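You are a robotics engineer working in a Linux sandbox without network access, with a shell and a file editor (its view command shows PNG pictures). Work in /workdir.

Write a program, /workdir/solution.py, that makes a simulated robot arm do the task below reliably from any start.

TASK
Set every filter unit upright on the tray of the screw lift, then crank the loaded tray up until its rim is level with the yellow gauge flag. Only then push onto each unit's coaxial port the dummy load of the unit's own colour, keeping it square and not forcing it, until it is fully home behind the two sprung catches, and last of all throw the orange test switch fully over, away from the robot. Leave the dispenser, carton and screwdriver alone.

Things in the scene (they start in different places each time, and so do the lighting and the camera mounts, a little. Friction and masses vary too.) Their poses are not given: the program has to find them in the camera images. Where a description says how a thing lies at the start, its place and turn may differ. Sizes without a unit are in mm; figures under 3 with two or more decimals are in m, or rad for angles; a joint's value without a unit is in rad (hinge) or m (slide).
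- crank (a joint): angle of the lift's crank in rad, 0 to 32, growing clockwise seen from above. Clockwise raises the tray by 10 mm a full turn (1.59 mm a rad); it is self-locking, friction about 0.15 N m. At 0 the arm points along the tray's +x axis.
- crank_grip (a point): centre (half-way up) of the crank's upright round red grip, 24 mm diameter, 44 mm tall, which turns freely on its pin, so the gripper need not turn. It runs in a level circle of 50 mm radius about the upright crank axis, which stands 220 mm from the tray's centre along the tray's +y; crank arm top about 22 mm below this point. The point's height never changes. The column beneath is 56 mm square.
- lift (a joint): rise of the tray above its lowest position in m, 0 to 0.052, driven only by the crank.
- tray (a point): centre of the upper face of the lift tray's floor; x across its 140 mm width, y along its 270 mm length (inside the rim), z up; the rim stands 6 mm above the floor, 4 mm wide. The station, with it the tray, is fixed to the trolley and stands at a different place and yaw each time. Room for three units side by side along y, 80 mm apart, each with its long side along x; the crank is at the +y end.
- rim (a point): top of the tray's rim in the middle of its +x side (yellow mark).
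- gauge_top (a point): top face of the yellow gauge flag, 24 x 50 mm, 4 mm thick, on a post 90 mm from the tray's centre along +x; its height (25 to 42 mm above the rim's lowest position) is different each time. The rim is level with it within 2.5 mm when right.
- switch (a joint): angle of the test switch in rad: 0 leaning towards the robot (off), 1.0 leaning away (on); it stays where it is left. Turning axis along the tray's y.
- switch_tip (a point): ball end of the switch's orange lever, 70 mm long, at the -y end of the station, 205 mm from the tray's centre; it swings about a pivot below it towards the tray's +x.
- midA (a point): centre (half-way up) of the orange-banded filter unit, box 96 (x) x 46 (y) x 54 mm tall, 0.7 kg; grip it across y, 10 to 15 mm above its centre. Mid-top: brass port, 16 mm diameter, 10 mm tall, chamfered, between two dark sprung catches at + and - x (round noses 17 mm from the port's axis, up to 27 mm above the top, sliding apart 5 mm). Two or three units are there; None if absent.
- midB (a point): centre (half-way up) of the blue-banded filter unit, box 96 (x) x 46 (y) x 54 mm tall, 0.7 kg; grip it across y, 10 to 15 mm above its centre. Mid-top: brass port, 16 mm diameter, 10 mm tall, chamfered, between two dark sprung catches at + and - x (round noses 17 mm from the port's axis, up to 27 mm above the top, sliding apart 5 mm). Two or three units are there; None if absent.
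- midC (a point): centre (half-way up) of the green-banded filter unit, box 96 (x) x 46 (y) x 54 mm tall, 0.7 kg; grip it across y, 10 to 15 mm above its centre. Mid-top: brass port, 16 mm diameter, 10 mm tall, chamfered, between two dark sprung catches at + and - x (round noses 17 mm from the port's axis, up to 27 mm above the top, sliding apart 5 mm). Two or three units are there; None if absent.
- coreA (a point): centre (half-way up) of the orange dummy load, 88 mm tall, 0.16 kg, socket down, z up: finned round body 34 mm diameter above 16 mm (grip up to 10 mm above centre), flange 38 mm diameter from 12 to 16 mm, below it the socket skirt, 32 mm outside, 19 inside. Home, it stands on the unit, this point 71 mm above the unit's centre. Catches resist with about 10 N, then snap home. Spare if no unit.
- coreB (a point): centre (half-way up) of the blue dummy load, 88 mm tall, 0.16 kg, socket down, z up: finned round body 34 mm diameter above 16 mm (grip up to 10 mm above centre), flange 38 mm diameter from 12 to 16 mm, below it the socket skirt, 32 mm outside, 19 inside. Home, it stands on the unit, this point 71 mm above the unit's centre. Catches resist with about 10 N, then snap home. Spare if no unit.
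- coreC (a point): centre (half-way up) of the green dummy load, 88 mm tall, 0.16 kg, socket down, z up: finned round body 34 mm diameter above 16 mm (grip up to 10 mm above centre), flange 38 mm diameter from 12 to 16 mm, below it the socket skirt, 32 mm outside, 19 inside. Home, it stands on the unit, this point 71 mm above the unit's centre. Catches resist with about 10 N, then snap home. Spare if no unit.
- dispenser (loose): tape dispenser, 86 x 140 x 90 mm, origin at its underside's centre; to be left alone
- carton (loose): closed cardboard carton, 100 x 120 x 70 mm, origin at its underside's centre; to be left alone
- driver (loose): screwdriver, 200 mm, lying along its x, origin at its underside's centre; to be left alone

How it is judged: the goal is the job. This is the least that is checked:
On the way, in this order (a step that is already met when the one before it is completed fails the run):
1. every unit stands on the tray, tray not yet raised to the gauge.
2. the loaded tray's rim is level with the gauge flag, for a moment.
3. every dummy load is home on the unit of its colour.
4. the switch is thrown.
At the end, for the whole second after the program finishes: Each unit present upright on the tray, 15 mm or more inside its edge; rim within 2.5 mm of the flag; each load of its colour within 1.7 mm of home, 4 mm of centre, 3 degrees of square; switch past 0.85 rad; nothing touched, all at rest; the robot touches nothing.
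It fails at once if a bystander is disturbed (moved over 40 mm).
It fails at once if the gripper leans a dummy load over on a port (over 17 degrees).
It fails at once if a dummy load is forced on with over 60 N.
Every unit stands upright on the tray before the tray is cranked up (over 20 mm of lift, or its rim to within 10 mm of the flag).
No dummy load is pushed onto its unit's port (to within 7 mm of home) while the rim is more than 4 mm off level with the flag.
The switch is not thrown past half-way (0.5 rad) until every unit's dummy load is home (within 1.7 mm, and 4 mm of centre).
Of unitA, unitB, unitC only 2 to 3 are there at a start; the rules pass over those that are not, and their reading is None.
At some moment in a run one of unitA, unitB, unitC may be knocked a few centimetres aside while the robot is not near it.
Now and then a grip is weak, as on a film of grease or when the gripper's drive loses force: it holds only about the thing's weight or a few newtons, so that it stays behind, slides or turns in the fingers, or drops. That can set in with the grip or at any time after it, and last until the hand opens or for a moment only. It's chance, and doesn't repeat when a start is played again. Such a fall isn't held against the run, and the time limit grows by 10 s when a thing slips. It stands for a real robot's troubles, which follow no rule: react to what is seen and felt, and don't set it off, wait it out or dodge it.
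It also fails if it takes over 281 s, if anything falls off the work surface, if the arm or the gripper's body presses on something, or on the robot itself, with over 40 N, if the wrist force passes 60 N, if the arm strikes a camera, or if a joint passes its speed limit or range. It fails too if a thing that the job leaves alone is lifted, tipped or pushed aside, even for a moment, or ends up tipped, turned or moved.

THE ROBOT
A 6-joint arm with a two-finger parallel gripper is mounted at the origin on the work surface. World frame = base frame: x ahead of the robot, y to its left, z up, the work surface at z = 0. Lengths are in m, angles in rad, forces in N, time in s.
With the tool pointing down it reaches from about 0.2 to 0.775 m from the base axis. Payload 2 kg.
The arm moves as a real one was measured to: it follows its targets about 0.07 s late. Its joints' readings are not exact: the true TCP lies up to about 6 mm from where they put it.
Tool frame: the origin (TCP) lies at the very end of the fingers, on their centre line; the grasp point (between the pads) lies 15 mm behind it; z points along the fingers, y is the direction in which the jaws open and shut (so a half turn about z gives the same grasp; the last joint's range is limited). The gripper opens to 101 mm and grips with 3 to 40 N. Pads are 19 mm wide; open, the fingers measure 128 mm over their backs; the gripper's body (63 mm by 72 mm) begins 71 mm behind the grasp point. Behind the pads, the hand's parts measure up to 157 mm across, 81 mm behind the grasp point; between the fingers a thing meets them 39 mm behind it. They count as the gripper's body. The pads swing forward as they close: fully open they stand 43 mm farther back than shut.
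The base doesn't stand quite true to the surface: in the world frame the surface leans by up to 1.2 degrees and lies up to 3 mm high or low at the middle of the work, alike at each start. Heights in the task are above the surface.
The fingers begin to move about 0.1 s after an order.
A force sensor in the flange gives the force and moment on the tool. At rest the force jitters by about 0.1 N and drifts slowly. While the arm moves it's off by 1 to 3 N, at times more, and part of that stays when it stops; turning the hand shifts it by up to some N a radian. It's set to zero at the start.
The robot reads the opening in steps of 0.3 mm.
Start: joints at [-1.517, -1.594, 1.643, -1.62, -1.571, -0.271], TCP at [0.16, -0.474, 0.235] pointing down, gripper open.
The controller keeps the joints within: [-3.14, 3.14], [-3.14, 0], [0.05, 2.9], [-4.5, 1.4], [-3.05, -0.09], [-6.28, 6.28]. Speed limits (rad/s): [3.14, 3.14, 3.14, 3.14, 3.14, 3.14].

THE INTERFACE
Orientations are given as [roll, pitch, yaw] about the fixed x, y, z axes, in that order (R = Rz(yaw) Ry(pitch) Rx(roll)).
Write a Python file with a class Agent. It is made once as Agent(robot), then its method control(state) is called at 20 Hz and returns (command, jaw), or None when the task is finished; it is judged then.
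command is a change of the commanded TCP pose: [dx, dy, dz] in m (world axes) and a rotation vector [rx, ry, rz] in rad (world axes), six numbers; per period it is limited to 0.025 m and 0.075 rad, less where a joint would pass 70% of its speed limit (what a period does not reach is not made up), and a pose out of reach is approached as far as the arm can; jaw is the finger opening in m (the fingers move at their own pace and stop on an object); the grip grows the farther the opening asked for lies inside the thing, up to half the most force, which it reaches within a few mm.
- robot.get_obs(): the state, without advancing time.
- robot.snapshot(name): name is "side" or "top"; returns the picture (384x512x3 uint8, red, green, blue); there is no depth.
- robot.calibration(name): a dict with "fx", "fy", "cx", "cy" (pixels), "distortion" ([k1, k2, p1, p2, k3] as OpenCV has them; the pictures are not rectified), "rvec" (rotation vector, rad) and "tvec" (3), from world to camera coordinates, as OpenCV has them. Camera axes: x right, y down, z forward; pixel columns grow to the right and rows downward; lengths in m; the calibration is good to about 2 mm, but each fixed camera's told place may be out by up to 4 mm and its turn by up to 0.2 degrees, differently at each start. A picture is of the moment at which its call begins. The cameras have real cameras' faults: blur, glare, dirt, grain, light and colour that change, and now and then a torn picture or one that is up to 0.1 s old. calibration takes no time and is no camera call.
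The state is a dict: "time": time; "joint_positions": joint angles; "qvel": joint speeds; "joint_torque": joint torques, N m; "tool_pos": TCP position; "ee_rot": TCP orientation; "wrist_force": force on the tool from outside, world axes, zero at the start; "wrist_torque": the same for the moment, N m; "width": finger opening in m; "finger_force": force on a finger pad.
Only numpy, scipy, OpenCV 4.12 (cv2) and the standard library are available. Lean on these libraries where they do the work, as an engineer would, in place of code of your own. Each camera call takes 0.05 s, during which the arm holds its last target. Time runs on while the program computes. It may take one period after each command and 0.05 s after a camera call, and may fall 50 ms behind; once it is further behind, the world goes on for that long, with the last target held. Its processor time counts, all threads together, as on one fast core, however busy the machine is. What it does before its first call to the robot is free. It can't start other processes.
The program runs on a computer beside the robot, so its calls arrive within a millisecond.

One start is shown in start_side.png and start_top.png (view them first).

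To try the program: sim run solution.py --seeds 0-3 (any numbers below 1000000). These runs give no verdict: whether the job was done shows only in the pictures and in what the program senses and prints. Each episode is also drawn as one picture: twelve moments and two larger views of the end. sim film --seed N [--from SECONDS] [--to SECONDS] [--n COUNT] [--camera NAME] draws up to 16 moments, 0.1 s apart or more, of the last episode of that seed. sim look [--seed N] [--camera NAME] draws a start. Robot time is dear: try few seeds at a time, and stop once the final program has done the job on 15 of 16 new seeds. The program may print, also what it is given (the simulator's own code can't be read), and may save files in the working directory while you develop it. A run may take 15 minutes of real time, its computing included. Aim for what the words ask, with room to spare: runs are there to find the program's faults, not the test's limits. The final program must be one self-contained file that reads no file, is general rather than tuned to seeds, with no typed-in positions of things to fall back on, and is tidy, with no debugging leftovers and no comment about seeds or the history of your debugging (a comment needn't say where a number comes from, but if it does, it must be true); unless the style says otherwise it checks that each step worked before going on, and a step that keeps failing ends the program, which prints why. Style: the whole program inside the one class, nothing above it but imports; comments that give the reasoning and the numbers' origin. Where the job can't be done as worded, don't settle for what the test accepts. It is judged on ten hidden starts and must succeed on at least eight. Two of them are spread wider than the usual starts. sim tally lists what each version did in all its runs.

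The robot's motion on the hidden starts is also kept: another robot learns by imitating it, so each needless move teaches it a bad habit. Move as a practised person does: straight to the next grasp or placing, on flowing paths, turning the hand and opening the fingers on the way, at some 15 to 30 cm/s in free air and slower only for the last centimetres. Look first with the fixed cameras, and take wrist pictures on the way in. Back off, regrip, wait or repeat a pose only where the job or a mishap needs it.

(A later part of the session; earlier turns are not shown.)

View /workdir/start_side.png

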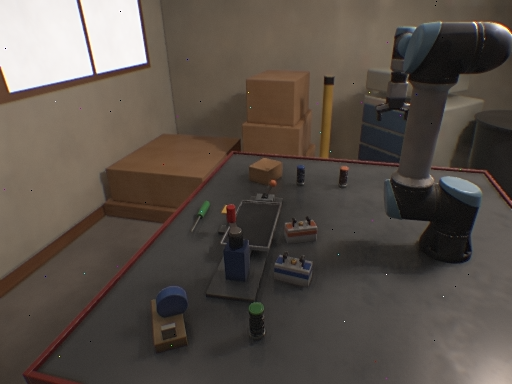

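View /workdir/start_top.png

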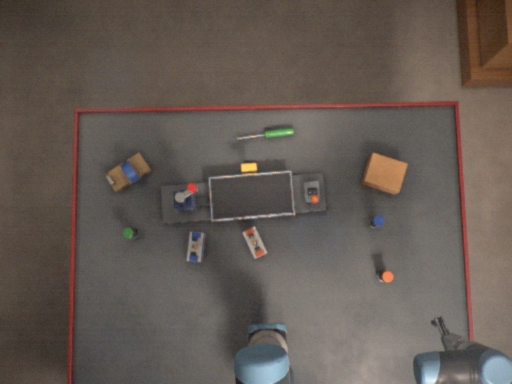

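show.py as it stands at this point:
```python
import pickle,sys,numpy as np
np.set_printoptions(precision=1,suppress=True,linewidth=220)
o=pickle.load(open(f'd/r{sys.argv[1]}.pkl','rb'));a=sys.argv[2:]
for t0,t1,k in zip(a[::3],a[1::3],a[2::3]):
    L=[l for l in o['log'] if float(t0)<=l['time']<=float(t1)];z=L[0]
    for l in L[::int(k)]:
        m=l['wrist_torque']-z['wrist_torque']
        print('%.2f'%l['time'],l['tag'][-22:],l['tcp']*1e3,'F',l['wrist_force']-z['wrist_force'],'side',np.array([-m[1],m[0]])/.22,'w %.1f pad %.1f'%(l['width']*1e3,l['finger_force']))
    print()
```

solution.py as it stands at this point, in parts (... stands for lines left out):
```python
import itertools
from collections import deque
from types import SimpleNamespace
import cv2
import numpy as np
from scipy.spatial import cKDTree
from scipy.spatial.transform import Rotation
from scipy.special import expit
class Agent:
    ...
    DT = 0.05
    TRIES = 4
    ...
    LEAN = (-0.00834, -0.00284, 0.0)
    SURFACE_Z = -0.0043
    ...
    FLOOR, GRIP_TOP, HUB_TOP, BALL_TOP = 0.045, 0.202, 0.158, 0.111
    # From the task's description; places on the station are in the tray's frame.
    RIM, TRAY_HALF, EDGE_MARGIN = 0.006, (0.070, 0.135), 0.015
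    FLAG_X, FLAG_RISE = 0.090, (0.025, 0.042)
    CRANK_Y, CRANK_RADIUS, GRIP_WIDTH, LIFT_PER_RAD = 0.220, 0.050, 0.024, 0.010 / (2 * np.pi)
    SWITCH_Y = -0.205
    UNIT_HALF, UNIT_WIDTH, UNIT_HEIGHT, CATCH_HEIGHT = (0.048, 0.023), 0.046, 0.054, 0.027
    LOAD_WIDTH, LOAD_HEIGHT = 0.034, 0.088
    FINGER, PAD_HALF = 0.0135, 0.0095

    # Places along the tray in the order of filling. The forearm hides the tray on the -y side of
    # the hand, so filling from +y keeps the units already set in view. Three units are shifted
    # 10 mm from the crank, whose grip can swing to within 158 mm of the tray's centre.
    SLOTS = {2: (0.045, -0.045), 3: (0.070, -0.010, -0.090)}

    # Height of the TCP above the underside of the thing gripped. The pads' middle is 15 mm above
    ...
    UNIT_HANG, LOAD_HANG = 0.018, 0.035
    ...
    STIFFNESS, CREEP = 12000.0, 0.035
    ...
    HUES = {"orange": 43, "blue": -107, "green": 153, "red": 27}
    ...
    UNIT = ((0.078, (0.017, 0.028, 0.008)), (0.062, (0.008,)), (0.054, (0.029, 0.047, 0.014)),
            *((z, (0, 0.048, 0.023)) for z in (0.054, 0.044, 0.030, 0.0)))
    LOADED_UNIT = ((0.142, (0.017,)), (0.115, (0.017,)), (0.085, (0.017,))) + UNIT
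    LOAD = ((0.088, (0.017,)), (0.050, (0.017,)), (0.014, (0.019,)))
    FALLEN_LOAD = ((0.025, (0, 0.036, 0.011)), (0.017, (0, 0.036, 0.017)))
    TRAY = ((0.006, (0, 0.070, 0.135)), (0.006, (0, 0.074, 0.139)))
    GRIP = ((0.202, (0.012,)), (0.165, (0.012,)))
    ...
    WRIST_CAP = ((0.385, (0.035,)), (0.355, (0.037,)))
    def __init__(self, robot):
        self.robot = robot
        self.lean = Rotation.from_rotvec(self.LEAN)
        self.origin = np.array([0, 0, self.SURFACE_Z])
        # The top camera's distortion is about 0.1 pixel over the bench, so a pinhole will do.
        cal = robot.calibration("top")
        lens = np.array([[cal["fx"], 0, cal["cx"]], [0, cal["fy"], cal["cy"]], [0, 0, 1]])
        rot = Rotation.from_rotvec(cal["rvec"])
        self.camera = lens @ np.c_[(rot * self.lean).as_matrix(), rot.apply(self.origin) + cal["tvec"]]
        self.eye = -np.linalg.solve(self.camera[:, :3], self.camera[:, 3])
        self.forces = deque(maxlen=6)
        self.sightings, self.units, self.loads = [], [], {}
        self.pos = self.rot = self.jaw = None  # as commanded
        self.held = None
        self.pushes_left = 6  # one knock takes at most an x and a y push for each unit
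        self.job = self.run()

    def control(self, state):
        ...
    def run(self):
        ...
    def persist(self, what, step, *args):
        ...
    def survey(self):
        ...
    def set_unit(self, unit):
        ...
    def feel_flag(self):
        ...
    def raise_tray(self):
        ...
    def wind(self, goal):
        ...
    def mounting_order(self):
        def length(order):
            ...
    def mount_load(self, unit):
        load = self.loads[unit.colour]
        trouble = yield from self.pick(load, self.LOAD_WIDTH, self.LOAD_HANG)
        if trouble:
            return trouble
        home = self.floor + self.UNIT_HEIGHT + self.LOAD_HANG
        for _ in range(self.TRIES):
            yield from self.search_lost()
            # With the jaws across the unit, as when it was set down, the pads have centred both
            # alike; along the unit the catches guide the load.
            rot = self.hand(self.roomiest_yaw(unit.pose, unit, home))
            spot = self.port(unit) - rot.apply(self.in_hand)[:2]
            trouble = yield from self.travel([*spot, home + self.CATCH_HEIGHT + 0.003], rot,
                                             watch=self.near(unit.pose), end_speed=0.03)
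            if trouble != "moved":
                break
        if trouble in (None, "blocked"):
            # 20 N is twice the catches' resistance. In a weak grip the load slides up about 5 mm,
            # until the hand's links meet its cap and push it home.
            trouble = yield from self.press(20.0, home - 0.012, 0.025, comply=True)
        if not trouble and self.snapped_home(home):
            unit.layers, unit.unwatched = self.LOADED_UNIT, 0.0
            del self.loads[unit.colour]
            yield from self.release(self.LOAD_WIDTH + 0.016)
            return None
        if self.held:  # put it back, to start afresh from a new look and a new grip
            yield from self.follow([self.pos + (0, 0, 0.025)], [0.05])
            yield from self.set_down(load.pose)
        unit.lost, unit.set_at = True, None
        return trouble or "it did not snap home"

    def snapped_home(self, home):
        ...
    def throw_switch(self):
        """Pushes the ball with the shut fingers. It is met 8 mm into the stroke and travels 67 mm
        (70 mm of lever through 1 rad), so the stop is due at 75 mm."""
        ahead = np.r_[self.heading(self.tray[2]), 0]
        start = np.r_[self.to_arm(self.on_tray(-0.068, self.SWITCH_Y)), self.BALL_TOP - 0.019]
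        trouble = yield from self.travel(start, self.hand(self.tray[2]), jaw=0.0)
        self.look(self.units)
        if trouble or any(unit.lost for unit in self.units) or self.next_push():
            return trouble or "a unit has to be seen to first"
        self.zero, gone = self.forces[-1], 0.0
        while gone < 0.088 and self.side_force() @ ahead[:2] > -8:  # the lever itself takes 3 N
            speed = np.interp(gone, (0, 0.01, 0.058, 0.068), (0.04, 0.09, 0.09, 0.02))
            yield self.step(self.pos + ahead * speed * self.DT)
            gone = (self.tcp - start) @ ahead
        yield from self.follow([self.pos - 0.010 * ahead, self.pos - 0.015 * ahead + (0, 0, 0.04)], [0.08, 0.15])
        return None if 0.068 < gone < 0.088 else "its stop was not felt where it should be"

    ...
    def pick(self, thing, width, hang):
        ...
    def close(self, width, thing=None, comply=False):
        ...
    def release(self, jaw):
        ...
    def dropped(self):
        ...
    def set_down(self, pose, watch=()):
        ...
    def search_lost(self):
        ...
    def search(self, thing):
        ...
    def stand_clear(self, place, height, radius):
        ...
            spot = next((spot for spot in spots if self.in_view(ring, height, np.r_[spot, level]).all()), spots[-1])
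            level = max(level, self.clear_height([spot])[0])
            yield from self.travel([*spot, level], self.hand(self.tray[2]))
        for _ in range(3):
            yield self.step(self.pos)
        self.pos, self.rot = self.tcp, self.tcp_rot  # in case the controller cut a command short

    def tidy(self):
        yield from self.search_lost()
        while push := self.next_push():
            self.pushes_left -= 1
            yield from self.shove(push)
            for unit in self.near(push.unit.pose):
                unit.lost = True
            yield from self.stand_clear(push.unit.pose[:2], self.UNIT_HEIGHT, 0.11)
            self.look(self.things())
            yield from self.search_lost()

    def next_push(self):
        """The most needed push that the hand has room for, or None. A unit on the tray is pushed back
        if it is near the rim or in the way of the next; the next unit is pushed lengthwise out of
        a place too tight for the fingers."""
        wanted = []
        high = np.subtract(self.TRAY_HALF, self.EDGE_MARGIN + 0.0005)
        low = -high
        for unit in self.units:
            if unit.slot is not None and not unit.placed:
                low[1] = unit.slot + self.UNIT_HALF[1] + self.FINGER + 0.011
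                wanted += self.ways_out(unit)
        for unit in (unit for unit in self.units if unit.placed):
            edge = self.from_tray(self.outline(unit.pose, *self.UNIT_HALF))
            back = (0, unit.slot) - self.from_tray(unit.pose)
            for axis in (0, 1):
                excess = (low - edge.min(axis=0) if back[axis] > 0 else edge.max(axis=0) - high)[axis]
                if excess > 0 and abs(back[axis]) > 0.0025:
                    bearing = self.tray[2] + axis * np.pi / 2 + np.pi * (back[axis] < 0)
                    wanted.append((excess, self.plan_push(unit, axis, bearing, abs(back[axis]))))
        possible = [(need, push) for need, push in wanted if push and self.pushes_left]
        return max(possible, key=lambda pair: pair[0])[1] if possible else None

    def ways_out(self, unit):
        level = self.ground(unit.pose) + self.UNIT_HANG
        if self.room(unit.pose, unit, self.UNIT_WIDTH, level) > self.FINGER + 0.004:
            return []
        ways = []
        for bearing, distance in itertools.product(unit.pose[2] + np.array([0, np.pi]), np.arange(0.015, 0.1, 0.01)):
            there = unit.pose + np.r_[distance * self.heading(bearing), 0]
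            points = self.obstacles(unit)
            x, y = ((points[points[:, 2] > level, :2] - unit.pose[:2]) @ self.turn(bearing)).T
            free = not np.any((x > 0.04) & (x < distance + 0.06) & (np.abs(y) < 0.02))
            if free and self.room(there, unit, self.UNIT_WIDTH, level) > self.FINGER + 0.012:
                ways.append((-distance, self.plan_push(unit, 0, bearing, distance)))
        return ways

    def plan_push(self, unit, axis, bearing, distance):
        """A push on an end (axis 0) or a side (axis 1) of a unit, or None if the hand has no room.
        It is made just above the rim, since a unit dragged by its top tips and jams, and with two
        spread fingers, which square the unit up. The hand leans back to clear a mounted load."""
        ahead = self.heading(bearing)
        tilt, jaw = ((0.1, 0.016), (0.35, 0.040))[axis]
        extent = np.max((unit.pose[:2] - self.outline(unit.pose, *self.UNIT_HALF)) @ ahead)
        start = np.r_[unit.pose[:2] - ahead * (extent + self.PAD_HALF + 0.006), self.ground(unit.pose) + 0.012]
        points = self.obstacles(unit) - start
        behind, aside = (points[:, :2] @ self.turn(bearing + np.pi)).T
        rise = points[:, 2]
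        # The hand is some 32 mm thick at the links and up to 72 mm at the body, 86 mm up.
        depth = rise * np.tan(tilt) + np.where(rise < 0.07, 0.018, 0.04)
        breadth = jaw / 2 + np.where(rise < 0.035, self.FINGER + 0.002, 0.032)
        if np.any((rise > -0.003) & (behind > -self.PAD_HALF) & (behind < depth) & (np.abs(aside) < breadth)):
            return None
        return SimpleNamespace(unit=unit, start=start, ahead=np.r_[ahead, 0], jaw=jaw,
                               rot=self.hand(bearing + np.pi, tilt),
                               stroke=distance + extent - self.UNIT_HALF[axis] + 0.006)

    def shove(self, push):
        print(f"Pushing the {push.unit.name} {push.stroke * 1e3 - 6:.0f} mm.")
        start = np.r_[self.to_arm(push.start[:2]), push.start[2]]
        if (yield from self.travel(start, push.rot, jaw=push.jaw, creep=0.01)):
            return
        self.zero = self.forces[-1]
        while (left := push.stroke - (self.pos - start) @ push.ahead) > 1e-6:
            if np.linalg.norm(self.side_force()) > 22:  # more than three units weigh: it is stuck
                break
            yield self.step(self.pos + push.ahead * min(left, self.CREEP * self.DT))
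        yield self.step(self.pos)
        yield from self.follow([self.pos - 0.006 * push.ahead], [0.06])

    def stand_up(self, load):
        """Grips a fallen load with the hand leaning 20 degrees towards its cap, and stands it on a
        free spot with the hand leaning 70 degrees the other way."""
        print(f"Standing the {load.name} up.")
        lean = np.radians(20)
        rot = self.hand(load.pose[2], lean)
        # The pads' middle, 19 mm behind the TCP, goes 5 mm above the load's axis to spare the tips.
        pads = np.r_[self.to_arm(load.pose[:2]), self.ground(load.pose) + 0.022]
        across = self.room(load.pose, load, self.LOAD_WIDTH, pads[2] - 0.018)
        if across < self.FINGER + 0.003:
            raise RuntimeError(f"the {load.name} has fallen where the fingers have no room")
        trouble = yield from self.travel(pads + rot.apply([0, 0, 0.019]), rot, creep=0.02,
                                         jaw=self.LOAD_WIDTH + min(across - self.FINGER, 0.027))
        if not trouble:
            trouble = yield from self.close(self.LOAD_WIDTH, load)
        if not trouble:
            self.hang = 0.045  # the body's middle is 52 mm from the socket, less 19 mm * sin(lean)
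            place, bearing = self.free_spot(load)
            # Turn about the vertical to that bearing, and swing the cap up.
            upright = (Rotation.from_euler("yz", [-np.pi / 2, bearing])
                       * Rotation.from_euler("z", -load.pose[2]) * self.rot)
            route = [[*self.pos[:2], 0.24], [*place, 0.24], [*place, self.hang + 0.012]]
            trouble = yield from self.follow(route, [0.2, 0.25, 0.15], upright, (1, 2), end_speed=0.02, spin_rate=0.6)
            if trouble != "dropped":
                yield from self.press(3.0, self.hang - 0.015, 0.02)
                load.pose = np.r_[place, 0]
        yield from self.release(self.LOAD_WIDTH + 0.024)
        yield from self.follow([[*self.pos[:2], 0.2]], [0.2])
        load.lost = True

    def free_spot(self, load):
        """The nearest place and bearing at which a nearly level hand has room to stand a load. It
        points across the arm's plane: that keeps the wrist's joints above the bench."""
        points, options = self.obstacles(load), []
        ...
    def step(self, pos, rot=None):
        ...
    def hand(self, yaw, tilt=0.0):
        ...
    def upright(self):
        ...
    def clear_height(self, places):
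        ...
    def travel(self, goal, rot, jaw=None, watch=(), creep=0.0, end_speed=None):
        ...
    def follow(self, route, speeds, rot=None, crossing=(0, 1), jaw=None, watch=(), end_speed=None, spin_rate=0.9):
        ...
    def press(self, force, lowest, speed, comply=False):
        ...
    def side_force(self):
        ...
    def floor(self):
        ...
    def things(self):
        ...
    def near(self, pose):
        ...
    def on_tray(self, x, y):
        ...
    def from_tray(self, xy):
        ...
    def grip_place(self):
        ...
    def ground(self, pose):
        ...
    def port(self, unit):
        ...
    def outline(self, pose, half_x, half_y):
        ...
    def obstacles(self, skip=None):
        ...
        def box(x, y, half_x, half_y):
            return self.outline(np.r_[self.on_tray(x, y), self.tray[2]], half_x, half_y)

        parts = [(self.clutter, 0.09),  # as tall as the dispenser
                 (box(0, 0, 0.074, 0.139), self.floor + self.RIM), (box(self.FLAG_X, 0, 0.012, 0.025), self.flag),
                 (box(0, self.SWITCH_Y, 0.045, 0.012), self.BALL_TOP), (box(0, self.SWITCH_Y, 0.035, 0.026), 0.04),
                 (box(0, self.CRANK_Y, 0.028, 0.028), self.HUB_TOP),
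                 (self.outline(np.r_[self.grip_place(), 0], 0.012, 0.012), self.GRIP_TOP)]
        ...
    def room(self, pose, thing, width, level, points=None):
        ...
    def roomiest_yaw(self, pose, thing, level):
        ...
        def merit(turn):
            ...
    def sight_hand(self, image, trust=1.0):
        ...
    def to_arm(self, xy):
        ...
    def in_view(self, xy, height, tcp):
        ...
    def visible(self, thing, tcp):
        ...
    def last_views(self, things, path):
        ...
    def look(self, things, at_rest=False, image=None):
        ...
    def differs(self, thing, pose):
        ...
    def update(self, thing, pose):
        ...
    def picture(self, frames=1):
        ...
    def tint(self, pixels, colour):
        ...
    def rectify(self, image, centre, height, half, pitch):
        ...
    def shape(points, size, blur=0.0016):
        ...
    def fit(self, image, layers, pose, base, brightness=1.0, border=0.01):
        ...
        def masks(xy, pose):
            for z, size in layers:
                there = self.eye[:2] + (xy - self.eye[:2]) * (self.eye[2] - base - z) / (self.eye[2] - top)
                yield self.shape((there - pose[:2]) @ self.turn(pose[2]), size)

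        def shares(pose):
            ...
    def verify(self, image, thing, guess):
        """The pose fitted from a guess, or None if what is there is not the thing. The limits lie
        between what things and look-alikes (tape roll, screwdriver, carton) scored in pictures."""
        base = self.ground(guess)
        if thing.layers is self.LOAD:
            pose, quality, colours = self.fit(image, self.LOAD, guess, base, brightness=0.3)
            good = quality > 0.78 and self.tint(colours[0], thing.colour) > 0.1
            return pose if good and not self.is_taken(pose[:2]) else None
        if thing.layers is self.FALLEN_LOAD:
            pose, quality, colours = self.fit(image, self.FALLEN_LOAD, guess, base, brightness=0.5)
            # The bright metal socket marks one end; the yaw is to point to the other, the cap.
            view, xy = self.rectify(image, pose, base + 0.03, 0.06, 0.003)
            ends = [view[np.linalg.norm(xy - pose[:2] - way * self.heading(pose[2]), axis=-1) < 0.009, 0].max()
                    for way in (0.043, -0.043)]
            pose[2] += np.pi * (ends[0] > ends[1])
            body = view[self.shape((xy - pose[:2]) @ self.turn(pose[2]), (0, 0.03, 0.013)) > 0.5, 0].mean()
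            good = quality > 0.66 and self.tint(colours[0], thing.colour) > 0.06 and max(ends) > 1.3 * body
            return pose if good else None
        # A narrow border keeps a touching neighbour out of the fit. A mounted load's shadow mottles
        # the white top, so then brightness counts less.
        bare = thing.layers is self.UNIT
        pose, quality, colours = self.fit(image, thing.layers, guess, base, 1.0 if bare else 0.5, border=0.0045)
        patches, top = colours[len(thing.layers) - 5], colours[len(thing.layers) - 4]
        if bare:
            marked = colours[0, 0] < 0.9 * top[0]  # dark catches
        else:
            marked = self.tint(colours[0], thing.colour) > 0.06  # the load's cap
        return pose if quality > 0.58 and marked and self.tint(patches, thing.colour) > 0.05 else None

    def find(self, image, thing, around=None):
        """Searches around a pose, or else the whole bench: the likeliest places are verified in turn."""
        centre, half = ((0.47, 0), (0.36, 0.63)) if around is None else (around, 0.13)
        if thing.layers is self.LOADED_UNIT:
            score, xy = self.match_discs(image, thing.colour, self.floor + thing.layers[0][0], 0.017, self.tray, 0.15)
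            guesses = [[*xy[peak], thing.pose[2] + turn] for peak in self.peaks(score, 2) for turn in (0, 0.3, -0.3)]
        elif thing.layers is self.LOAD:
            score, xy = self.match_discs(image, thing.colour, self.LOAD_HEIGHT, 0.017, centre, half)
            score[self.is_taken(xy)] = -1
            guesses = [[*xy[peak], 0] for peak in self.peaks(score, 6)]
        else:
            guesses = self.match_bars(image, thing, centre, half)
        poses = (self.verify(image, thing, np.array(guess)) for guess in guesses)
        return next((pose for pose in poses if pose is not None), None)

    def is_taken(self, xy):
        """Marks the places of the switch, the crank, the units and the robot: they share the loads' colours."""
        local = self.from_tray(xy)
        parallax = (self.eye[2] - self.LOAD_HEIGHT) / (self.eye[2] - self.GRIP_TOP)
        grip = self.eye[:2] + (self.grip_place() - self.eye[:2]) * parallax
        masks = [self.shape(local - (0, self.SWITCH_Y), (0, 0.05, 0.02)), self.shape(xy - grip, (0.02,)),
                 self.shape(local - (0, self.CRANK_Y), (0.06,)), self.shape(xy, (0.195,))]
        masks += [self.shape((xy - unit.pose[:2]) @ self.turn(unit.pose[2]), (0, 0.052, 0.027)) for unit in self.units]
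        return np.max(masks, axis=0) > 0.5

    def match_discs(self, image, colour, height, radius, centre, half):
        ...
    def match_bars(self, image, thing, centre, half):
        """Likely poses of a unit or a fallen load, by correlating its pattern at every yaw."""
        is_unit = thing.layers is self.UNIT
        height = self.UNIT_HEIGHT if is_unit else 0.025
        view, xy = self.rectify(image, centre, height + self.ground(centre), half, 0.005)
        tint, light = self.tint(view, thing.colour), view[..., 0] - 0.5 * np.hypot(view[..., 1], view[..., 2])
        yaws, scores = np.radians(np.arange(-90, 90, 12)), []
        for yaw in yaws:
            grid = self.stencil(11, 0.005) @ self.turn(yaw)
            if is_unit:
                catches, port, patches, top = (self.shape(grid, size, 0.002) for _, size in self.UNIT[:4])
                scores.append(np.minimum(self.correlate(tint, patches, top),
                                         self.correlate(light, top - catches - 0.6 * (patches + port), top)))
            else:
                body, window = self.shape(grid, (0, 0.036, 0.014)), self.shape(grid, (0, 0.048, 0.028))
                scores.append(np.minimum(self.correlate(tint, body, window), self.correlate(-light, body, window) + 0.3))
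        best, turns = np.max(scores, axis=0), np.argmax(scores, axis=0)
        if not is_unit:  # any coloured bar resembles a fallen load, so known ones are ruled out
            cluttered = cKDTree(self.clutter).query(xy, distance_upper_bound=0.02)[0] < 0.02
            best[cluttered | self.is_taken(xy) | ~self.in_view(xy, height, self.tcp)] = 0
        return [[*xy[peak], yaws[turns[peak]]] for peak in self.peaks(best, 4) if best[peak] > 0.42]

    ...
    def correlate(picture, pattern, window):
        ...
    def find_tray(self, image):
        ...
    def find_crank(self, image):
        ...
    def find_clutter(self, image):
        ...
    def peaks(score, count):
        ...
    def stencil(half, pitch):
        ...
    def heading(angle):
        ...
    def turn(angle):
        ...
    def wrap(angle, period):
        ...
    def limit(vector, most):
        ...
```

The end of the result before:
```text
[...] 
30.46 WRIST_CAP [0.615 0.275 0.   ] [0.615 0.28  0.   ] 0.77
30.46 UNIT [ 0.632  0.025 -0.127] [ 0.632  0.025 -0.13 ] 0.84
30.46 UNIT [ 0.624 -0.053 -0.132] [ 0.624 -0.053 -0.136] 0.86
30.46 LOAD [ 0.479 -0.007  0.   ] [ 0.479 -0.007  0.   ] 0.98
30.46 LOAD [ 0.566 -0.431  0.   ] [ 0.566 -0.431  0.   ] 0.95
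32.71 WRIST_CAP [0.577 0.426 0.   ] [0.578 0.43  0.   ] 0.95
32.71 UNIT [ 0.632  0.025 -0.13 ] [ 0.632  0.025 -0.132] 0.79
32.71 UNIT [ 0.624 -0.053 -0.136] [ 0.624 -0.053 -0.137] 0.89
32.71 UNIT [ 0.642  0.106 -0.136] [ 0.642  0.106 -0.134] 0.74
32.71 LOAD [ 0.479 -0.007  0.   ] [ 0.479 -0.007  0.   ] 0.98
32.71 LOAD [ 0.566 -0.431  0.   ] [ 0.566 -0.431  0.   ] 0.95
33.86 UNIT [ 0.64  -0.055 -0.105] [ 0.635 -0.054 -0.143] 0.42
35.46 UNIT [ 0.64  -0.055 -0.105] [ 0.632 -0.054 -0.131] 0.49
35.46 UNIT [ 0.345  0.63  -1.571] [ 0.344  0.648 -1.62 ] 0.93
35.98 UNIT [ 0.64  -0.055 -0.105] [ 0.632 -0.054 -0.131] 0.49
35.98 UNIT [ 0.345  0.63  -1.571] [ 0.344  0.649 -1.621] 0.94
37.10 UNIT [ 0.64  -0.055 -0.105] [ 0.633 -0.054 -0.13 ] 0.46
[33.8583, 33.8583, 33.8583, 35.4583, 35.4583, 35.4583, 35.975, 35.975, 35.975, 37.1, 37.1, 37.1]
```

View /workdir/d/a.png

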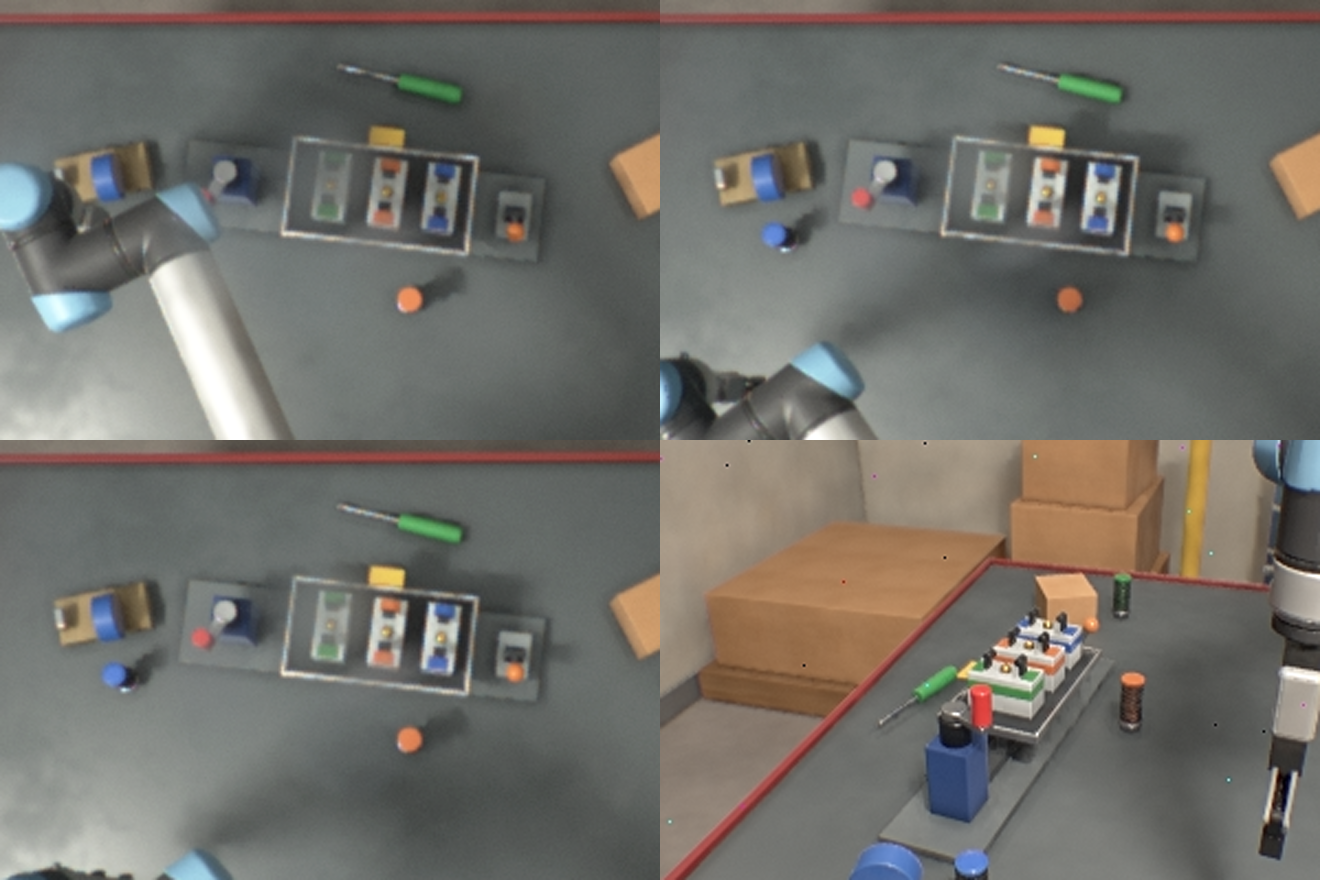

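```bash
cd /workdir; python3 - <<'E'
exec(open('ed.py').read())
R('''        view, xy = self.rectify(image, centre, height + self.ground(centre), half, 0.005)
''','''        view, xy = self.rectify(image, centre, height, half, 0.005)
''')
R('''        if not is_unit:  # any coloured bar resembles a fallen load, so known ones are ruled out
            cluttered = cKDTree(self.clutter).query(xy, distance_upper_bound=0.02)[0] < 0.02
            best[cluttered | self.is_taken(xy) | ~self.in_view(xy, height, self.tcp)] = 0
        return [[*xy[peak], yaws[turns[peak]]] for peak in self.peaks(best, 4) if best[peak] > 0.42]
''','''        best[~self.in_view(xy, height, self.tcp)] = 0
        if not is_unit:  # any coloured bar resembles a fallen load, so known ones are ruled out
            best[self.is_taken(xy) | (cKDTree(self.clutter).query(xy, distance_upper_bound=0.02)[0] < 0.02)] = 0
        return [[*self.settle(xy[peak], height), yaws[turns[peak]]]
                for peak in self.peaks(best, 4) if best[peak] > 0.42]

    def settle(self, xy, height):
        """Corrects a place seen at a height above the bench, if the thing in fact stands on the tray."""
        raised = self.reproject(xy, height, height + self.floor)
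        return raised if self.ground(raised) else xy

    def reproject(self, xy, height, to_height):
        """Where the top camera's ray through a point passes another height."""
        return self.eye[:2] + (xy - self.eye[:2]) * (self.eye[2] - to_height) / (self.eye[2] - height)
''')
R("guesses = [[*xy[peak], 0] for peak","guesses = [[*self.settle(xy[peak], self.LOAD_HEIGHT), 0] for peak")
R('''        parallax = (self.eye[2] - self.LOAD_HEIGHT) / (self.eye[2] - self.GRIP_TOP)
        grip = self.eye[:2] + (self.grip_place() - self.eye[:2]) * parallax
''','''        grip = self.reproject(self.grip_place(), self.GRIP_TOP, self.LOAD_HEIGHT)
''')
R('''                there = self.eye[:2] + (xy - self.eye[:2]) * (self.eye[2] - base - z) / (self.eye[2] - top)
                yield self.shape((there - pose[:2]) @ self.turn(pose[2]), size)
''','''                yield self.shape((self.reproject(xy, top, base + z) - pose[:2]) @ self.turn(pose[2]), size)
''')
R('''        pose, quality, colours = self.fit(image, thing.layers, guess, base, 1.0 if bare else 0.5, border=0.0045)
''','''        for _ in range(3):  # the border is drawn round the guess, so a poor guess needs another go
            pose, quality, colours = self.fit(image, thing.layers, guess, base, 1.0 if bare else 0.5, border=0.0045)
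            if np.linalg.norm((pose - guess) * (1, 1, 0.04)) < 0.0025:
                break
            guess = pose
''')
R('''            yield from self.set_down(load.pose)
        unit.lost, unit.set_at = True, None
''','''            yield from self.set_down(load.pose)
            unit.lost, unit.set_at = True, None
''')
R("(around, 0.13)","(around, 0.14)")
W()
E
OMP_NUM_THREADS=1 python3 off.py | sed 's/np.float64//g' | cut -d'|' -f1 | cut -c1-120 | head -32; cat solution.py tail.py > dev.py; sim run dev.py --seeds 0,3,6,7,8
```

```text
0 0.81 ['orange', 'blue', 'green'] ou0.87+ bu0.8+ gu0.85+ ol0.98+ bl0.95+ gl0.95+ 
1 0.80 ['orange', 'blue'] ou0.85+ bu0.88+ gu0.04- ol0.97+ bl0.97+ 
2 0.81 ['orange', 'blue', 'green'] ou0.82+ bu0.83+ gu0.8+ ol0.98+ bl0.96+ gl0.96+ 
3 0.84 ['orange', 'blue', 'green'] ou0.87+ bu0.85+ gu0.78+ ol0.98+ bl0.96+ gl0.94+ 
4 0.83 ['orange', 'blue', 'green'] ou0.9+ bu0.85+ gu0.86+ ol0.98+ bl0.87+ gl0.97+ 
5 0.87 ['orange', 'blue', 'green'] ou0.82+ bu0.82+ gu0.78+ ol0.98+ bl0.99+ gl0.97+ 
6 0.87 ['blue', 'green'] ou0.6- ou0.34- bu0.84+ gu0.77+ bl0.96+ gl0.91+ 
7 0.85 ['orange', 'blue', 'green'] ou0.84+ bu0.74+ gu0.83+ ol0.97+ bl0.97+ gl0.96+ 
8 0.82 ['orange', 'blue', 'green'] ou0.86+ bu0.88+ gu0.86+ ol0.99+ bl0.94+ gl0.97+ 
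9 0.84 ['orange', 'blue', 'green'] ou0.91+ bu0.88+ gu0.88+ ol0.94+ bl0.91+ gl0.91+ 
10 0.84 ['blue', 'green'] ou0.33- bu0.85+ gu0.73+ bl0.97+ gl0.96+ 
11 0.79 ['orange', 'green'] ou0.91+ gu0.83+ ol0.98+ gl0.95+ 
12 0.88 ['blue', 'green'] ou0.26- ou0.46- bu0.87+ gu0.86+ bl0.96+ gl0.96+ 
13 0.83 ['orange', 'green'] ou0.88+ gu0.81+ ol0.99+ gl0.93+ 
14 0.93 ['orange', 'blue'] ou0.82+ bu0.83+ gu0.5- gu0.69- gu0.14- ol0.98+ bl0.97+ 
15 0.85 ['orange', 'blue', 'green'] ou0.81+ bu0.86+ gu0.81+ ol0.98+ bl0.96+ gl0.97+ 
16 0.86 ['orange', 'blue', 'green'] ou0.87+ bu0.83+ gu0.84+ ol0.97+ bl0.96+ gl0.96+ 
17 0.80 ['orange', 'green'] ou0.83+ gu0.88+ ol0.98+ gl0.97+ 
18 0.82 ['orange', 'green'] ou0.87+ gu0.85+ ol0.97+ gl0.96+ 
19 0.87 ['orange', 'blue', 'green'] ou0.89+ bu0.86+ gu0.84+ ol0.98+ bl0.97+ gl0.97+ 
orange 3 [0.382 0.355 0.   ] [('ol', (0.7), '-'), ('ol', (0.52), '-'), ('ol', (0.41), '-'), ('ol', (0.86), '+')] 0.04
orange 2 [0.391 0.39  4.245] [('ol', (0.76), '+')] 0.23
blue 3 None [('bl', (0.62), '-'), ('bl', (0.76), '-'), ('bl', (0.77), '-'), ('bl', (0.64), '-'), ('bl', (0.85), '-'), ('
blue 2 [ 0.478 -0.208  2.098] [('bl', (0.86), '+')] 0.22
green 3 None [('gl', (0.62), '-'), ('gl', (0.56), '-'), ('gl', (0.44), '-'), ('gl', (0.59), '-'), ('gl', (0.53), '-'), (
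green 2 [ 0.201 -0.159  2.861] [('gl', (0.7), '+')] 0.23
orange 3 None [('ol', (0.61), '-'), ('ol', (0.71), '-'), ('ol', (0.59), '-'), ('ol', (0.61), '-'), ('ol', (0.48), '-'), 
orange 2 [0.242 0.183 2.59 ] [('ol', (0.77), '+')] 0.22
blue 3 [ 0.434 -0.381  0.   ] [('bl', (0.96), '+')] 0.02
blue 2 None [('bl', (0.32), '-'), ('bl', (0.34), '-'), ('bl', (0.24), '-'), ('bl', (0.15), '-')] 0.24
green 3 [0.341 0.294 0.   ] [('gl', (0.93), '+')] 0.02
green 2 None [('gl', (0.3), '-'), ('gl', (0.3), '-'), ('gl', (0.28), '-'), ('gl', (0.28), '-')] 0.25
seed 0: ran (71.73 s, 1.12 s of it while the program computed)
  peaks (forces smoothed over 0.04 s; joint_speed as a share of its limit): {'wrist_N': 20.58, 'joint_speed': 0.31}
  printed:
    7.4 set e 1.7 None
    37.5 mount e 1.1 peak 5.8 dip -0.4 True
    45.5 mount e 0.4 peak 5.8 dip -0.7 True
    51.0 mount e 26.4 peak 0.6 dip 0.9 False
    54.4 tray frame [-19.  -3.] 8
    The orange unit has moved 20 mm.
    While mounting the orange load: it did not snap home.
    54.6 search orange unit
    Pushing the orange unit 22 mm.
    60.3 tray frame [  5. -10.] 0
    The orange unit has moved 25 mm.
    66.0 mount e 1.1 peak 6.6 dip 0.3 True
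    Finished.
    key 844910 flag 87.0 [[6.0, -10.0, 0.0], [0.0, -90.0, -1.0], [-1.0, 71.0, 0.0]]
seed 3: ran (63.38 s, 0.93 s of it while the program computed)
  peaks (forces smoothed over 0.04 s; joint_speed as a share of its limit): {'wrist_N': 21.03, 'joint_speed': 0.33}
  printed:
    20.3 set e 1.7 None
    35.6 tray frame [-15. 108.] 0
    The green unit has moved 43 mm.
    38.0 mount e 1.3 peak 7.6 dip 0.1 True
    Pushing the green unit 15 mm.
    43.3 tray frame [  3. 106.] -1
    The green unit has moved 18 mm.
    50.1 mount e 1.2 peak 6.6 dip -0.3 True
    57.6 mount e -0.0 peak 12.5 dip -0.6 True
    Stopped: the green unit could be got only 6 mm inside the rim.
    key 571571 flag 85.7 [[0.0, -93.0, 0.0], [-0.0, -12.0, -1.0], [3.0, 106.0, -1.0]]
seed 6: ran (61.04 s, 1.39 s of it while the program computed)
  peaks (forces smoothed over 0.04 s; joint_speed as a share of its limit): {'wrist_N': 20.82, 'joint_speed': 0.3}
  printed:
    7.0 set e 1.7 None
    25.1 search blue unit
    26.0 tray frame [ 10. 111.] 1
    The blue unit has moved 68 mm.
    Pushing the blue unit 67 mm.
    34.5 tray frame [10. 49.] -1
    The blue unit has moved 62 mm.
    Pushing the blue unit 10 mm.
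    39.3 search green unit
    46.9 mount e 1.3 peak 6.4 dip -0.8 True
    55.2 mount e 0.2 peak 6.5 dip -0.5 True
    Finished.
    key 857367 flag 88.9 [[6.0, 49.0, -1.0], [1.0, -45.0, -0.0]]
seed 7: ran (67.37 s, 0.87 s of it while the program computed)
  peaks (forces smoothed over 0.04 s; joint_speed as a share of its limit): {'wrist_N': 19.29, 'joint_speed': 0.36}
  printed:
    7.2 set e 2.3 None
    32.4 tray frame [-18.  45.] -14
    The blue unit has moved 28 mm.
    37.0 mount e 1.2 peak 6.8 dip 0.1 True
    Pushing the blue unit 23 mm.
    42.0 tray frame [ 5. 49.] -9
    The blue unit has moved 24 mm.
    Pushing the blue unit 8 mm.
    53.8 mount e 1.4 peak 17.4 dip 0.5 True
    61.9 mount e 1.1 peak 8.8 dip -0.2 True
    Finished.
    key 163826 flag 77.9 [[2.0, -11.0, -3.0], [2.0, 49.0, -8.0], [0.0, -91.0, -1.0]]
seed 8: ran (62.9 s, 1.05 s of it while the program computed)
  peaks (forces smoothed over 0.04 s; joint_speed as a share of its limit): {'wrist_N': 21.18, 'joint_speed': 0.27}
  printed:
    7.1 set e 1.6 None
    19.4 tray frame [ 10. 106.] 3
    The green unit has moved 37 mm.
    Pushing the green unit 11 mm.
    24.5 tray frame [  3. 107.] 1
    The green unit has moved 7 mm.
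    24.5 search orange unit
    43.4 mount e -4.2 peak 7.5 dip 0.2 True
    49.5 mount e 1.1 peak 8.6 dip 0.4 True
    57.5 mount e 1.0 peak 5.5 dip -1.0 True
    Stopped: the green unit could be got only 3 mm inside the rim.
    key 117437 flag 84.0 [[-2.0, -9.0, -1.0], [1.0, -89.0, -1.0], [4.0, 108.0, 1.0]]
seed 0 drawn, picture: /workdir/pics/film_46_0.png
seed 3 drawn, picture: /workdir/pics/film_46_3.png
seed 6 drawn, picture: /workdir/pics/film_46_6.png
seed 7 drawn, picture: /workdir/pics/film_46_7.png
seed 8 drawn, picture: /workdir/pics/film_46_8.png
5 run
```

```bash
cd /workdir; python3 show.py 163826 52.6 53.9 1; python3 - <<'E'
exec(open('ed.py').read())
a=s.index("    def tidy(self):");b=s.index("    def stand_up(self, load):")
s=s[:a]+'''    def tidy(self):
        yield from self.search_lost()
        while remedy := self.next_remedy():
            self.remedies_left -= 1
            yield from remedy()
            yield from self.search_lost()

    def next_remedy(self):
        """The most needed remedy that the hand has room for, or None. A unit on the tray is put back
        if it is near the rim or in the way of the next; the next unit is pushed lengthwise out of
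        a place too tight for the fingers."""
        wanted = []
        high = np.subtract(self.TRAY_HALF, self.EDGE_MARGIN + 0.0005)
        low = -high
        for unit in self.units:
            if unit.slot is not None and not unit.placed:
                low[1] = unit.slot + self.UNIT_HALF[1] + self.FINGER + 0.011
                wanted += self.ways_out(unit)
        for unit in (unit for unit in self.units if unit.placed):
            edge = self.from_tray(self.outline(unit.pose, *self.UNIT_HALF))
            back = (0, unit.slot) - self.from_tray(unit.pose)
            for axis in (0, 1):
                excess = (low - edge.min(axis=0) if back[axis] > 0 else edge.max(axis=0) - high)[axis]
                if excess > 0:
                    bearing = self.tray[2] + axis * np.pi / 2 + np.pi * (back[axis] < 0)
                    wanted.append((excess, self.plan_slide(unit) or self.plan_push(unit, axis, bearing, abs(back[axis]))))
        possible = [(need, remedy) for need, remedy in wanted if remedy and self.remedies_left]
        return max(possible, key=lambda pair: pair[0])[1] if possible else None

    def ways_out(self, unit):
        level = self.ground(unit.pose) + self.UNIT_HANG
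        if self.room(unit.pose, unit, self.UNIT_WIDTH, level) > self.FINGER + 0.004:
            return []
        ways, points = [], self.obstacles(unit)
        for bearing, distance in itertools.product(unit.pose[2] + np.array([0, np.pi]), np.arange(0.015, 0.1, 0.01)):
            there = unit.pose + np.r_[distance * self.heading(bearing), 0]
            x, y = ((points[points[:, 2] > level, :2] - unit.pose[:2]) @ self.turn(bearing)).T
            free = not np.any((x > 0.04) & (x < distance + 0.06) & (np.abs(y) < 0.02))
            if free and self.room(there, unit, self.UNIT_WIDTH, level, points) > self.FINGER + 0.012:
                ways.append((-distance, self.plan_push(unit, 0, bearing, distance)))
        return ways

    def plan_slide(self, unit):
        """Sliding a unit back to its place by its near end, or None if the fingers have no room. The
        hand leans 25 degrees towards the robot, which clears the catches and a mounted load."""
        here = np.r_[unit.pose[:2], self.tray[2] + self.wrap(unit.pose[2] - self.tray[2], np.pi)]
        there = np.r_[self.on_tray(0, unit.slot), self.tray[2]]
        gap = min(self.room(pose - np.r_[0.042 * self.heading(pose[2]), 0], unit, self.UNIT_WIDTH, self.floor + 0.013)
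                  for pose in (here, there))
        if gap < self.FINGER + 0.008 or not self.ground(here):
            return None

        def grip(pose):  # the pads' middle, 21.5 mm behind the TCP, is 18 mm from the end and 33 mm up
            rot = self.hand(pose[2] + np.pi, np.radians(25))
            pads = np.r_[self.to_arm(pose[:2]) - 0.03 * self.heading(pose[2]), self.floor + 0.033]
            return pads + rot.apply([0, 0, 0.0215]), rot

        def slide():
            print(f"Sliding the {unit.name} back to its place.")
            jaw = self.UNIT_WIDTH + min(gap - self.FINGER, 0.02)
            trouble = yield from self.travel(*grip(here), jaw=jaw, creep=0.01)
            if not trouble:
                trouble = yield from self.close(self.UNIT_WIDTH, unit)
            if not trouble:  # 1 mm up undoes the pads' downward swing as they closed
                goal, rot = grip(there)
                trouble = yield from self.follow([self.pos + (0, 0, 0.001), goal + (0, 0, 0.001)], [0.02, 0.05],
                                                 rot, (1, 2), spin_rate=0.4)
                unit.pose = there
            unit.lost, unit.set_at, unit.unwatched = bool(trouble), None, np.inf
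            yield from self.release(self.UNIT_WIDTH + 0.012)

        return slide

    def plan_push(self, unit, axis, bearing, distance):
        """Pushing an end (axis 0) or a side (axis 1) of a unit, or None if the hand has no room. The
        push is just above the rim, since a unit moved by its top tips and jams, and with two
        spread fingers, which square the unit up. The hand leans back to clear a mounted load."""
        ahead = np.r_[self.heading(bearing), 0]
        # `lead` is how far ahead of the TCP the fingers touch, measured in pushes.
        tilt, jaw, lead = ((0.1, 0.016, 0.0145), (0.35, 0.040, 0.006))[axis]
        extent = np.max((unit.pose[:2] - self.outline(unit.pose, *self.UNIT_HALF)) @ ahead[:2])
        start = np.r_[unit.pose[:2], self.ground(unit.pose) + 0.012] - ahead * (extent + lead + 0.007)
        stroke = distance + extent - self.UNIT_HALF[axis] + 0.007
        points = self.obstacles(unit) - start
        (behind, aside), rise = (points[:, :2] @ self.turn(bearing + np.pi)).T, points[:, 2]
        # The fingers are under 40 mm thick, the body, from 86 mm up, 72 mm at most.
        depth = rise * np.tan(tilt) + np.where(rise < 0.07, 0.02, 0.04)
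        breadth = jaw / 2 + np.where(rise < 0.035, self.FINGER + 0.002, 0.032)
        if distance < 0.0025 or np.any((rise > -0.003) & (behind > -lead) & (behind < depth) & (np.abs(aside) < breadth)):
            return None

        def push():
            print(f"Pushing the {unit.name} {distance * 1e3:.0f} mm.")
            origin = np.r_[self.to_arm(start[:2]), start[2]]
            if not (yield from self.travel(origin, self.hand(bearing + np.pi, tilt), jaw=jaw, creep=0.01)):
                self.zero = self.forces[-1]
                # Over 22 N is more than three units weigh: it is stuck.
                while (left := stroke - (self.pos - origin) @ ahead) > 1e-6 and np.linalg.norm(self.side_force()) < 22:
                    yield self.step(self.pos + ahead * min(left, self.CREEP * self.DT))
                yield self.step(self.pos)
                yield from self.follow([self.pos - 0.006 * ahead], [0.06])
            for thing in self.near(unit.pose):
                thing.lost = True
            yield from self.stand_clear(unit.pose[:2], self.ground(unit.pose) + self.UNIT_HEIGHT, 0.14)
            self.look(self.things())

        return push

'''+s[b:]
R("self.pushes_left = 6  # one knock takes at most an x and a y push for each unit","self.remedies_left = 6  # enough for an x and a y push for each unit")
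R("self.next_push()","self.next_remedy()")
R("    FINGER, PAD_HALF = 0.0135, 0.0095\n","    FINGER = 0.0135  # thickness: 128 mm over the backs at 101 mm of opening\n")
R("# 20 N is twice the catches' resistance. In a weak grip the load slides up about 5 mm,\n            # until","# 26 N is well above the catches' 10 N. In a weak grip the load slides up about 5 mm,\n            # until")
R("self.press(20.0,","self.press(26.0,")
R('''                 (box(0, self.CRANK_Y, 0.028, 0.028), self.HUB_TOP),
''','''                 (box(0, self.CRANK_Y, 0.028, 0.028), self.HUB_TOP),
''')
W()
E
cat solution.py tail.py > dev.py; sim run dev.py --seeds 3,6,7,8
```

```text
52.62 mount_load/press [615.4 -10.4 184.7] F [0. 0. 0.] side [-0.  0.] w 33.8 pad 19.0
52.67 mount_load/press [615.4 -10.4 183.5] F [-0.   0.1  0.4] side [-0.8 -0.1] w 33.8 pad 19.0
52.72 mount_load/press [615.3 -10.4 182.3] F [ 0.1  0.8 -0.5] side [-1.   0.6] w 33.5 pad 18.5
52.77 mount_load/press [615.3 -10.4 181. ] F [-1.1  0.2 -0.2] side [-2.4  0.3] w 33.5 pad 18.0
52.82 mount_load/press [615.2 -10.4 179.7] F [-1.4  0.   0.3] side [-2.5  0.5] w 33.5 pad 18.3
52.87 mount_load/press [615.1 -10.3 178.5] F [-0.2  0.5  0.4] side [-2.2  0.5] w 33.5 pad 18.3
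52.92 mount_load/press [615.  -10.3 177.2] F [-0.5  0.3 -0.1] side [-2.   0.4] w 33.5 pad 18.3
52.97 mount_load/press [615.  -10.3 176. ] F [-1.1 -0.2  0.7] side [-1.9  0.4] w 33.5 pad 18.4
53.02 mount_load/press [615.1 -10.2 175. ] F [-1.7  1.4  8.2] side [-2.2  2.3] w 33.5 pad 19.9
53.07 mount_load/press [615.3 -10.2 174.3] F [-2.1  2.3 13. ] side [-2.4  3.2] w 33.5 pad 20.8
53.12 mount_load/press [615.5 -10.1 173.8] F [-2.1  3.4 17.1] side [-2.2  5.3] w 33.5 pad 20.6
53.17 mount_load/press [615.6  -9.9 173.3] F [-2.9  4.  17.4] side [-2.8  5.9] w 33.5 pad 19.6
53.22 mount_load/press [615.3 -10.1 172.6] F [-3.1  0.9  6.9] side [-4.9  1.2] w 33.5 pad 17.7
53.27 mount_load/press [614.7 -10.1 171.3] F [-2.1  0.4  0.9] side [-3.7  0.9] w 33.5 pad 18.4
53.32 mount_load/press [614.6 -10.1 170.1] F [-2.1  0.   2.9] side [-3.2  0.8] w 33.5 pad 18.7
53.37 mount_load/press [614.5 -10.1 168.9] F [-1.3  0.5  3. ] side [-3.   0.7] w 33.5 pad 18.7
53.42 mount_load/press [614.3 -10.1 167.6] F [-1.3  0.7  3.2] side [-2.8  0.6] w 33.5 pad 18.7
53.47 mount_load/press [614.2 -10.  166.3] F [-1.6  0.1  2.7] side [-2.7  0.5] w 33.5 pad 18.7
53.52 mount_load/press [614.1 -10.  165. ] F [-1.4  0.7  1.6] side [-2.6  0.5] w 33.5 pad 18.6
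53.57 mount_load/press [613.9 -10.  163.6] F [-2.   0.2  0.5] side [-3.9  0.7] w 33.5 pad 18.4
53.62 mount_load/press [613.7  -9.9 162.2] F [-1.8  0.1  1.3] side [-3.   0.7] w 33.5 pad 18.6
53.67 mount_load/press [613.8  -9.9 161.2] F [-2.2  0.9 10.4] side [-3.   1.6] w 33.5 pad 18.9
53.72 mount_load/press [614.1  -9.9 160.8] F [-3.4  1.1 17.8] side [-4.4  2.5] w 33.5 pad 19.0
53.77 mount_load/press [614.3  -9.9 160.5] F [-3.9  1.2 21.9] side [-5.3  2.5] w 33.5 pad 19.3
53.82 mount_load/release [614.3  -9.9 160.8] F [-1.   1.2 10.5] side [-1.   2.2] w 33.5 pad 18.3
53.87 mount_load/release [613.6  -9.8 161.7] F [-0.7  0.1  0.5] side [-1.3  0.3] w 33.2 pad 18.7

seed 3: ran (62.98 s, 0.88 s of it while the program computed)
  peaks (forces smoothed over 0.04 s; joint_speed as a share of its limit): {'wrist_N': 25.77, 'joint_speed': 0.41}
  printed:
    20.3 set e 1.7 None
    35.6 tray frame [-15. 107.] 0
    The green unit has moved 42 mm.
    38.1 mount e 1.3 peak 6.8 dip -0.2 True
    Sliding the green unit back to its place.
    49.5 mount e 1.4 peak 6.2 dip -0.5 True
    57.2 mount e 0.7 peak 13.3 dip 0.0 True
    Finished.
    key 571571 flag 85.7 [[0.0, -93.0, 0.0], [-0.0, -12.0, -0.0], [-1.0, 68.0, 0.0]]
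seed 6: ran (52.53 s, 1.43 s of it while the program computed)
  peaks (forces smoothed over 0.04 s; joint_speed as a share of its limit): {'wrist_N': 24.95, 'joint_speed': 0.41}
  printed:
    7.0 set e 1.7 None
    13.0 set e 3.5 None
    13.0 search green unit
    26.6 search blue unit
    27.5 tray frame [ 10. 111.] 0
    The blue unit has moved 68 mm.
    Sliding the blue unit back to its place.
    38.5 mount e 1.5 peak 6.8 dip -0.6 True
    46.8 mount e 0.6 peak 10.2 dip 0.3 True
    Finished.
    key 857367 flag 87.9 [[-1.0, 45.0, 1.0], [1.0, -45.0, -1.0]]
seed 7: stopped at 43.32 s: the force at the wrist passed 60 N (43.32 s, 1.09 s of it while the program computed)
  peaks (forces smoothed over 0.04 s; joint_speed as a share of its limit): {'wrist_N': 61.55, 'joint_speed': 0.38}
  printed:
    7.2 set e 2.3 None
    32.4 tray frame [-18.  45.] -14
    The blue unit has moved 28 mm.
    37.1 mount e 1.2 peak 6.8 dip 0.6 True
    Sliding the blue unit back to its place.
    key 163826 flag 77.9 [[2.0, -12.0, -2.0], [-18.0, 45.0, -14.0], [0.0, -91.0, -0.0]]
    39.5 search blue unit
    Sliding the blue unit back to its place.
    key 163826 flag 77.9 [[3.0, -12.0, -3.0], [-18.0, 45.0, -14.0], [0.0, -91.0, -0.0]]
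seed 8: ran (67.66 s, 1.16 s of it while the program computed)
  peaks (forces smoothed over 0.04 s; joint_speed as a share of its limit): {'wrist_N': 25.55, 'joint_speed': 0.33}
  printed:
    7.2 set e 1.7 None
    13.5 set e 2.1 None
    16.9 set e 2.1 dropped
    While setting the blue unit on the tray: dropped.
    16.9 search blue unit
    18.0 tray frame [  9. 105.] 4
    The green unit has moved 36 mm.
    Sliding the green unit back to its place.
    47.1 mount e -4.9 peak 7.0 dip 1.5 True
    53.5 mount e 1.1 peak 6.6 dip -1.4 True
    62.1 mount e -2.5 peak 6.9 dip 0.7 True
    Finished.
    key 117437 flag 83.9 [[-2.0, -9.0, -1.0], [1.0, -89.0, -1.0], [-1.0, 72.0, -0.0]]
seed 3 drawn, picture: /workdir/pics/film_50_3.png
seed 6 drawn, picture: /workdir/pics/film_50_6.png
seed 7 drawn, picture: /workdir/pics/film_50_7.png
seed 8 drawn, picture: /workdir/pics/film_50_8.png
4 run
```

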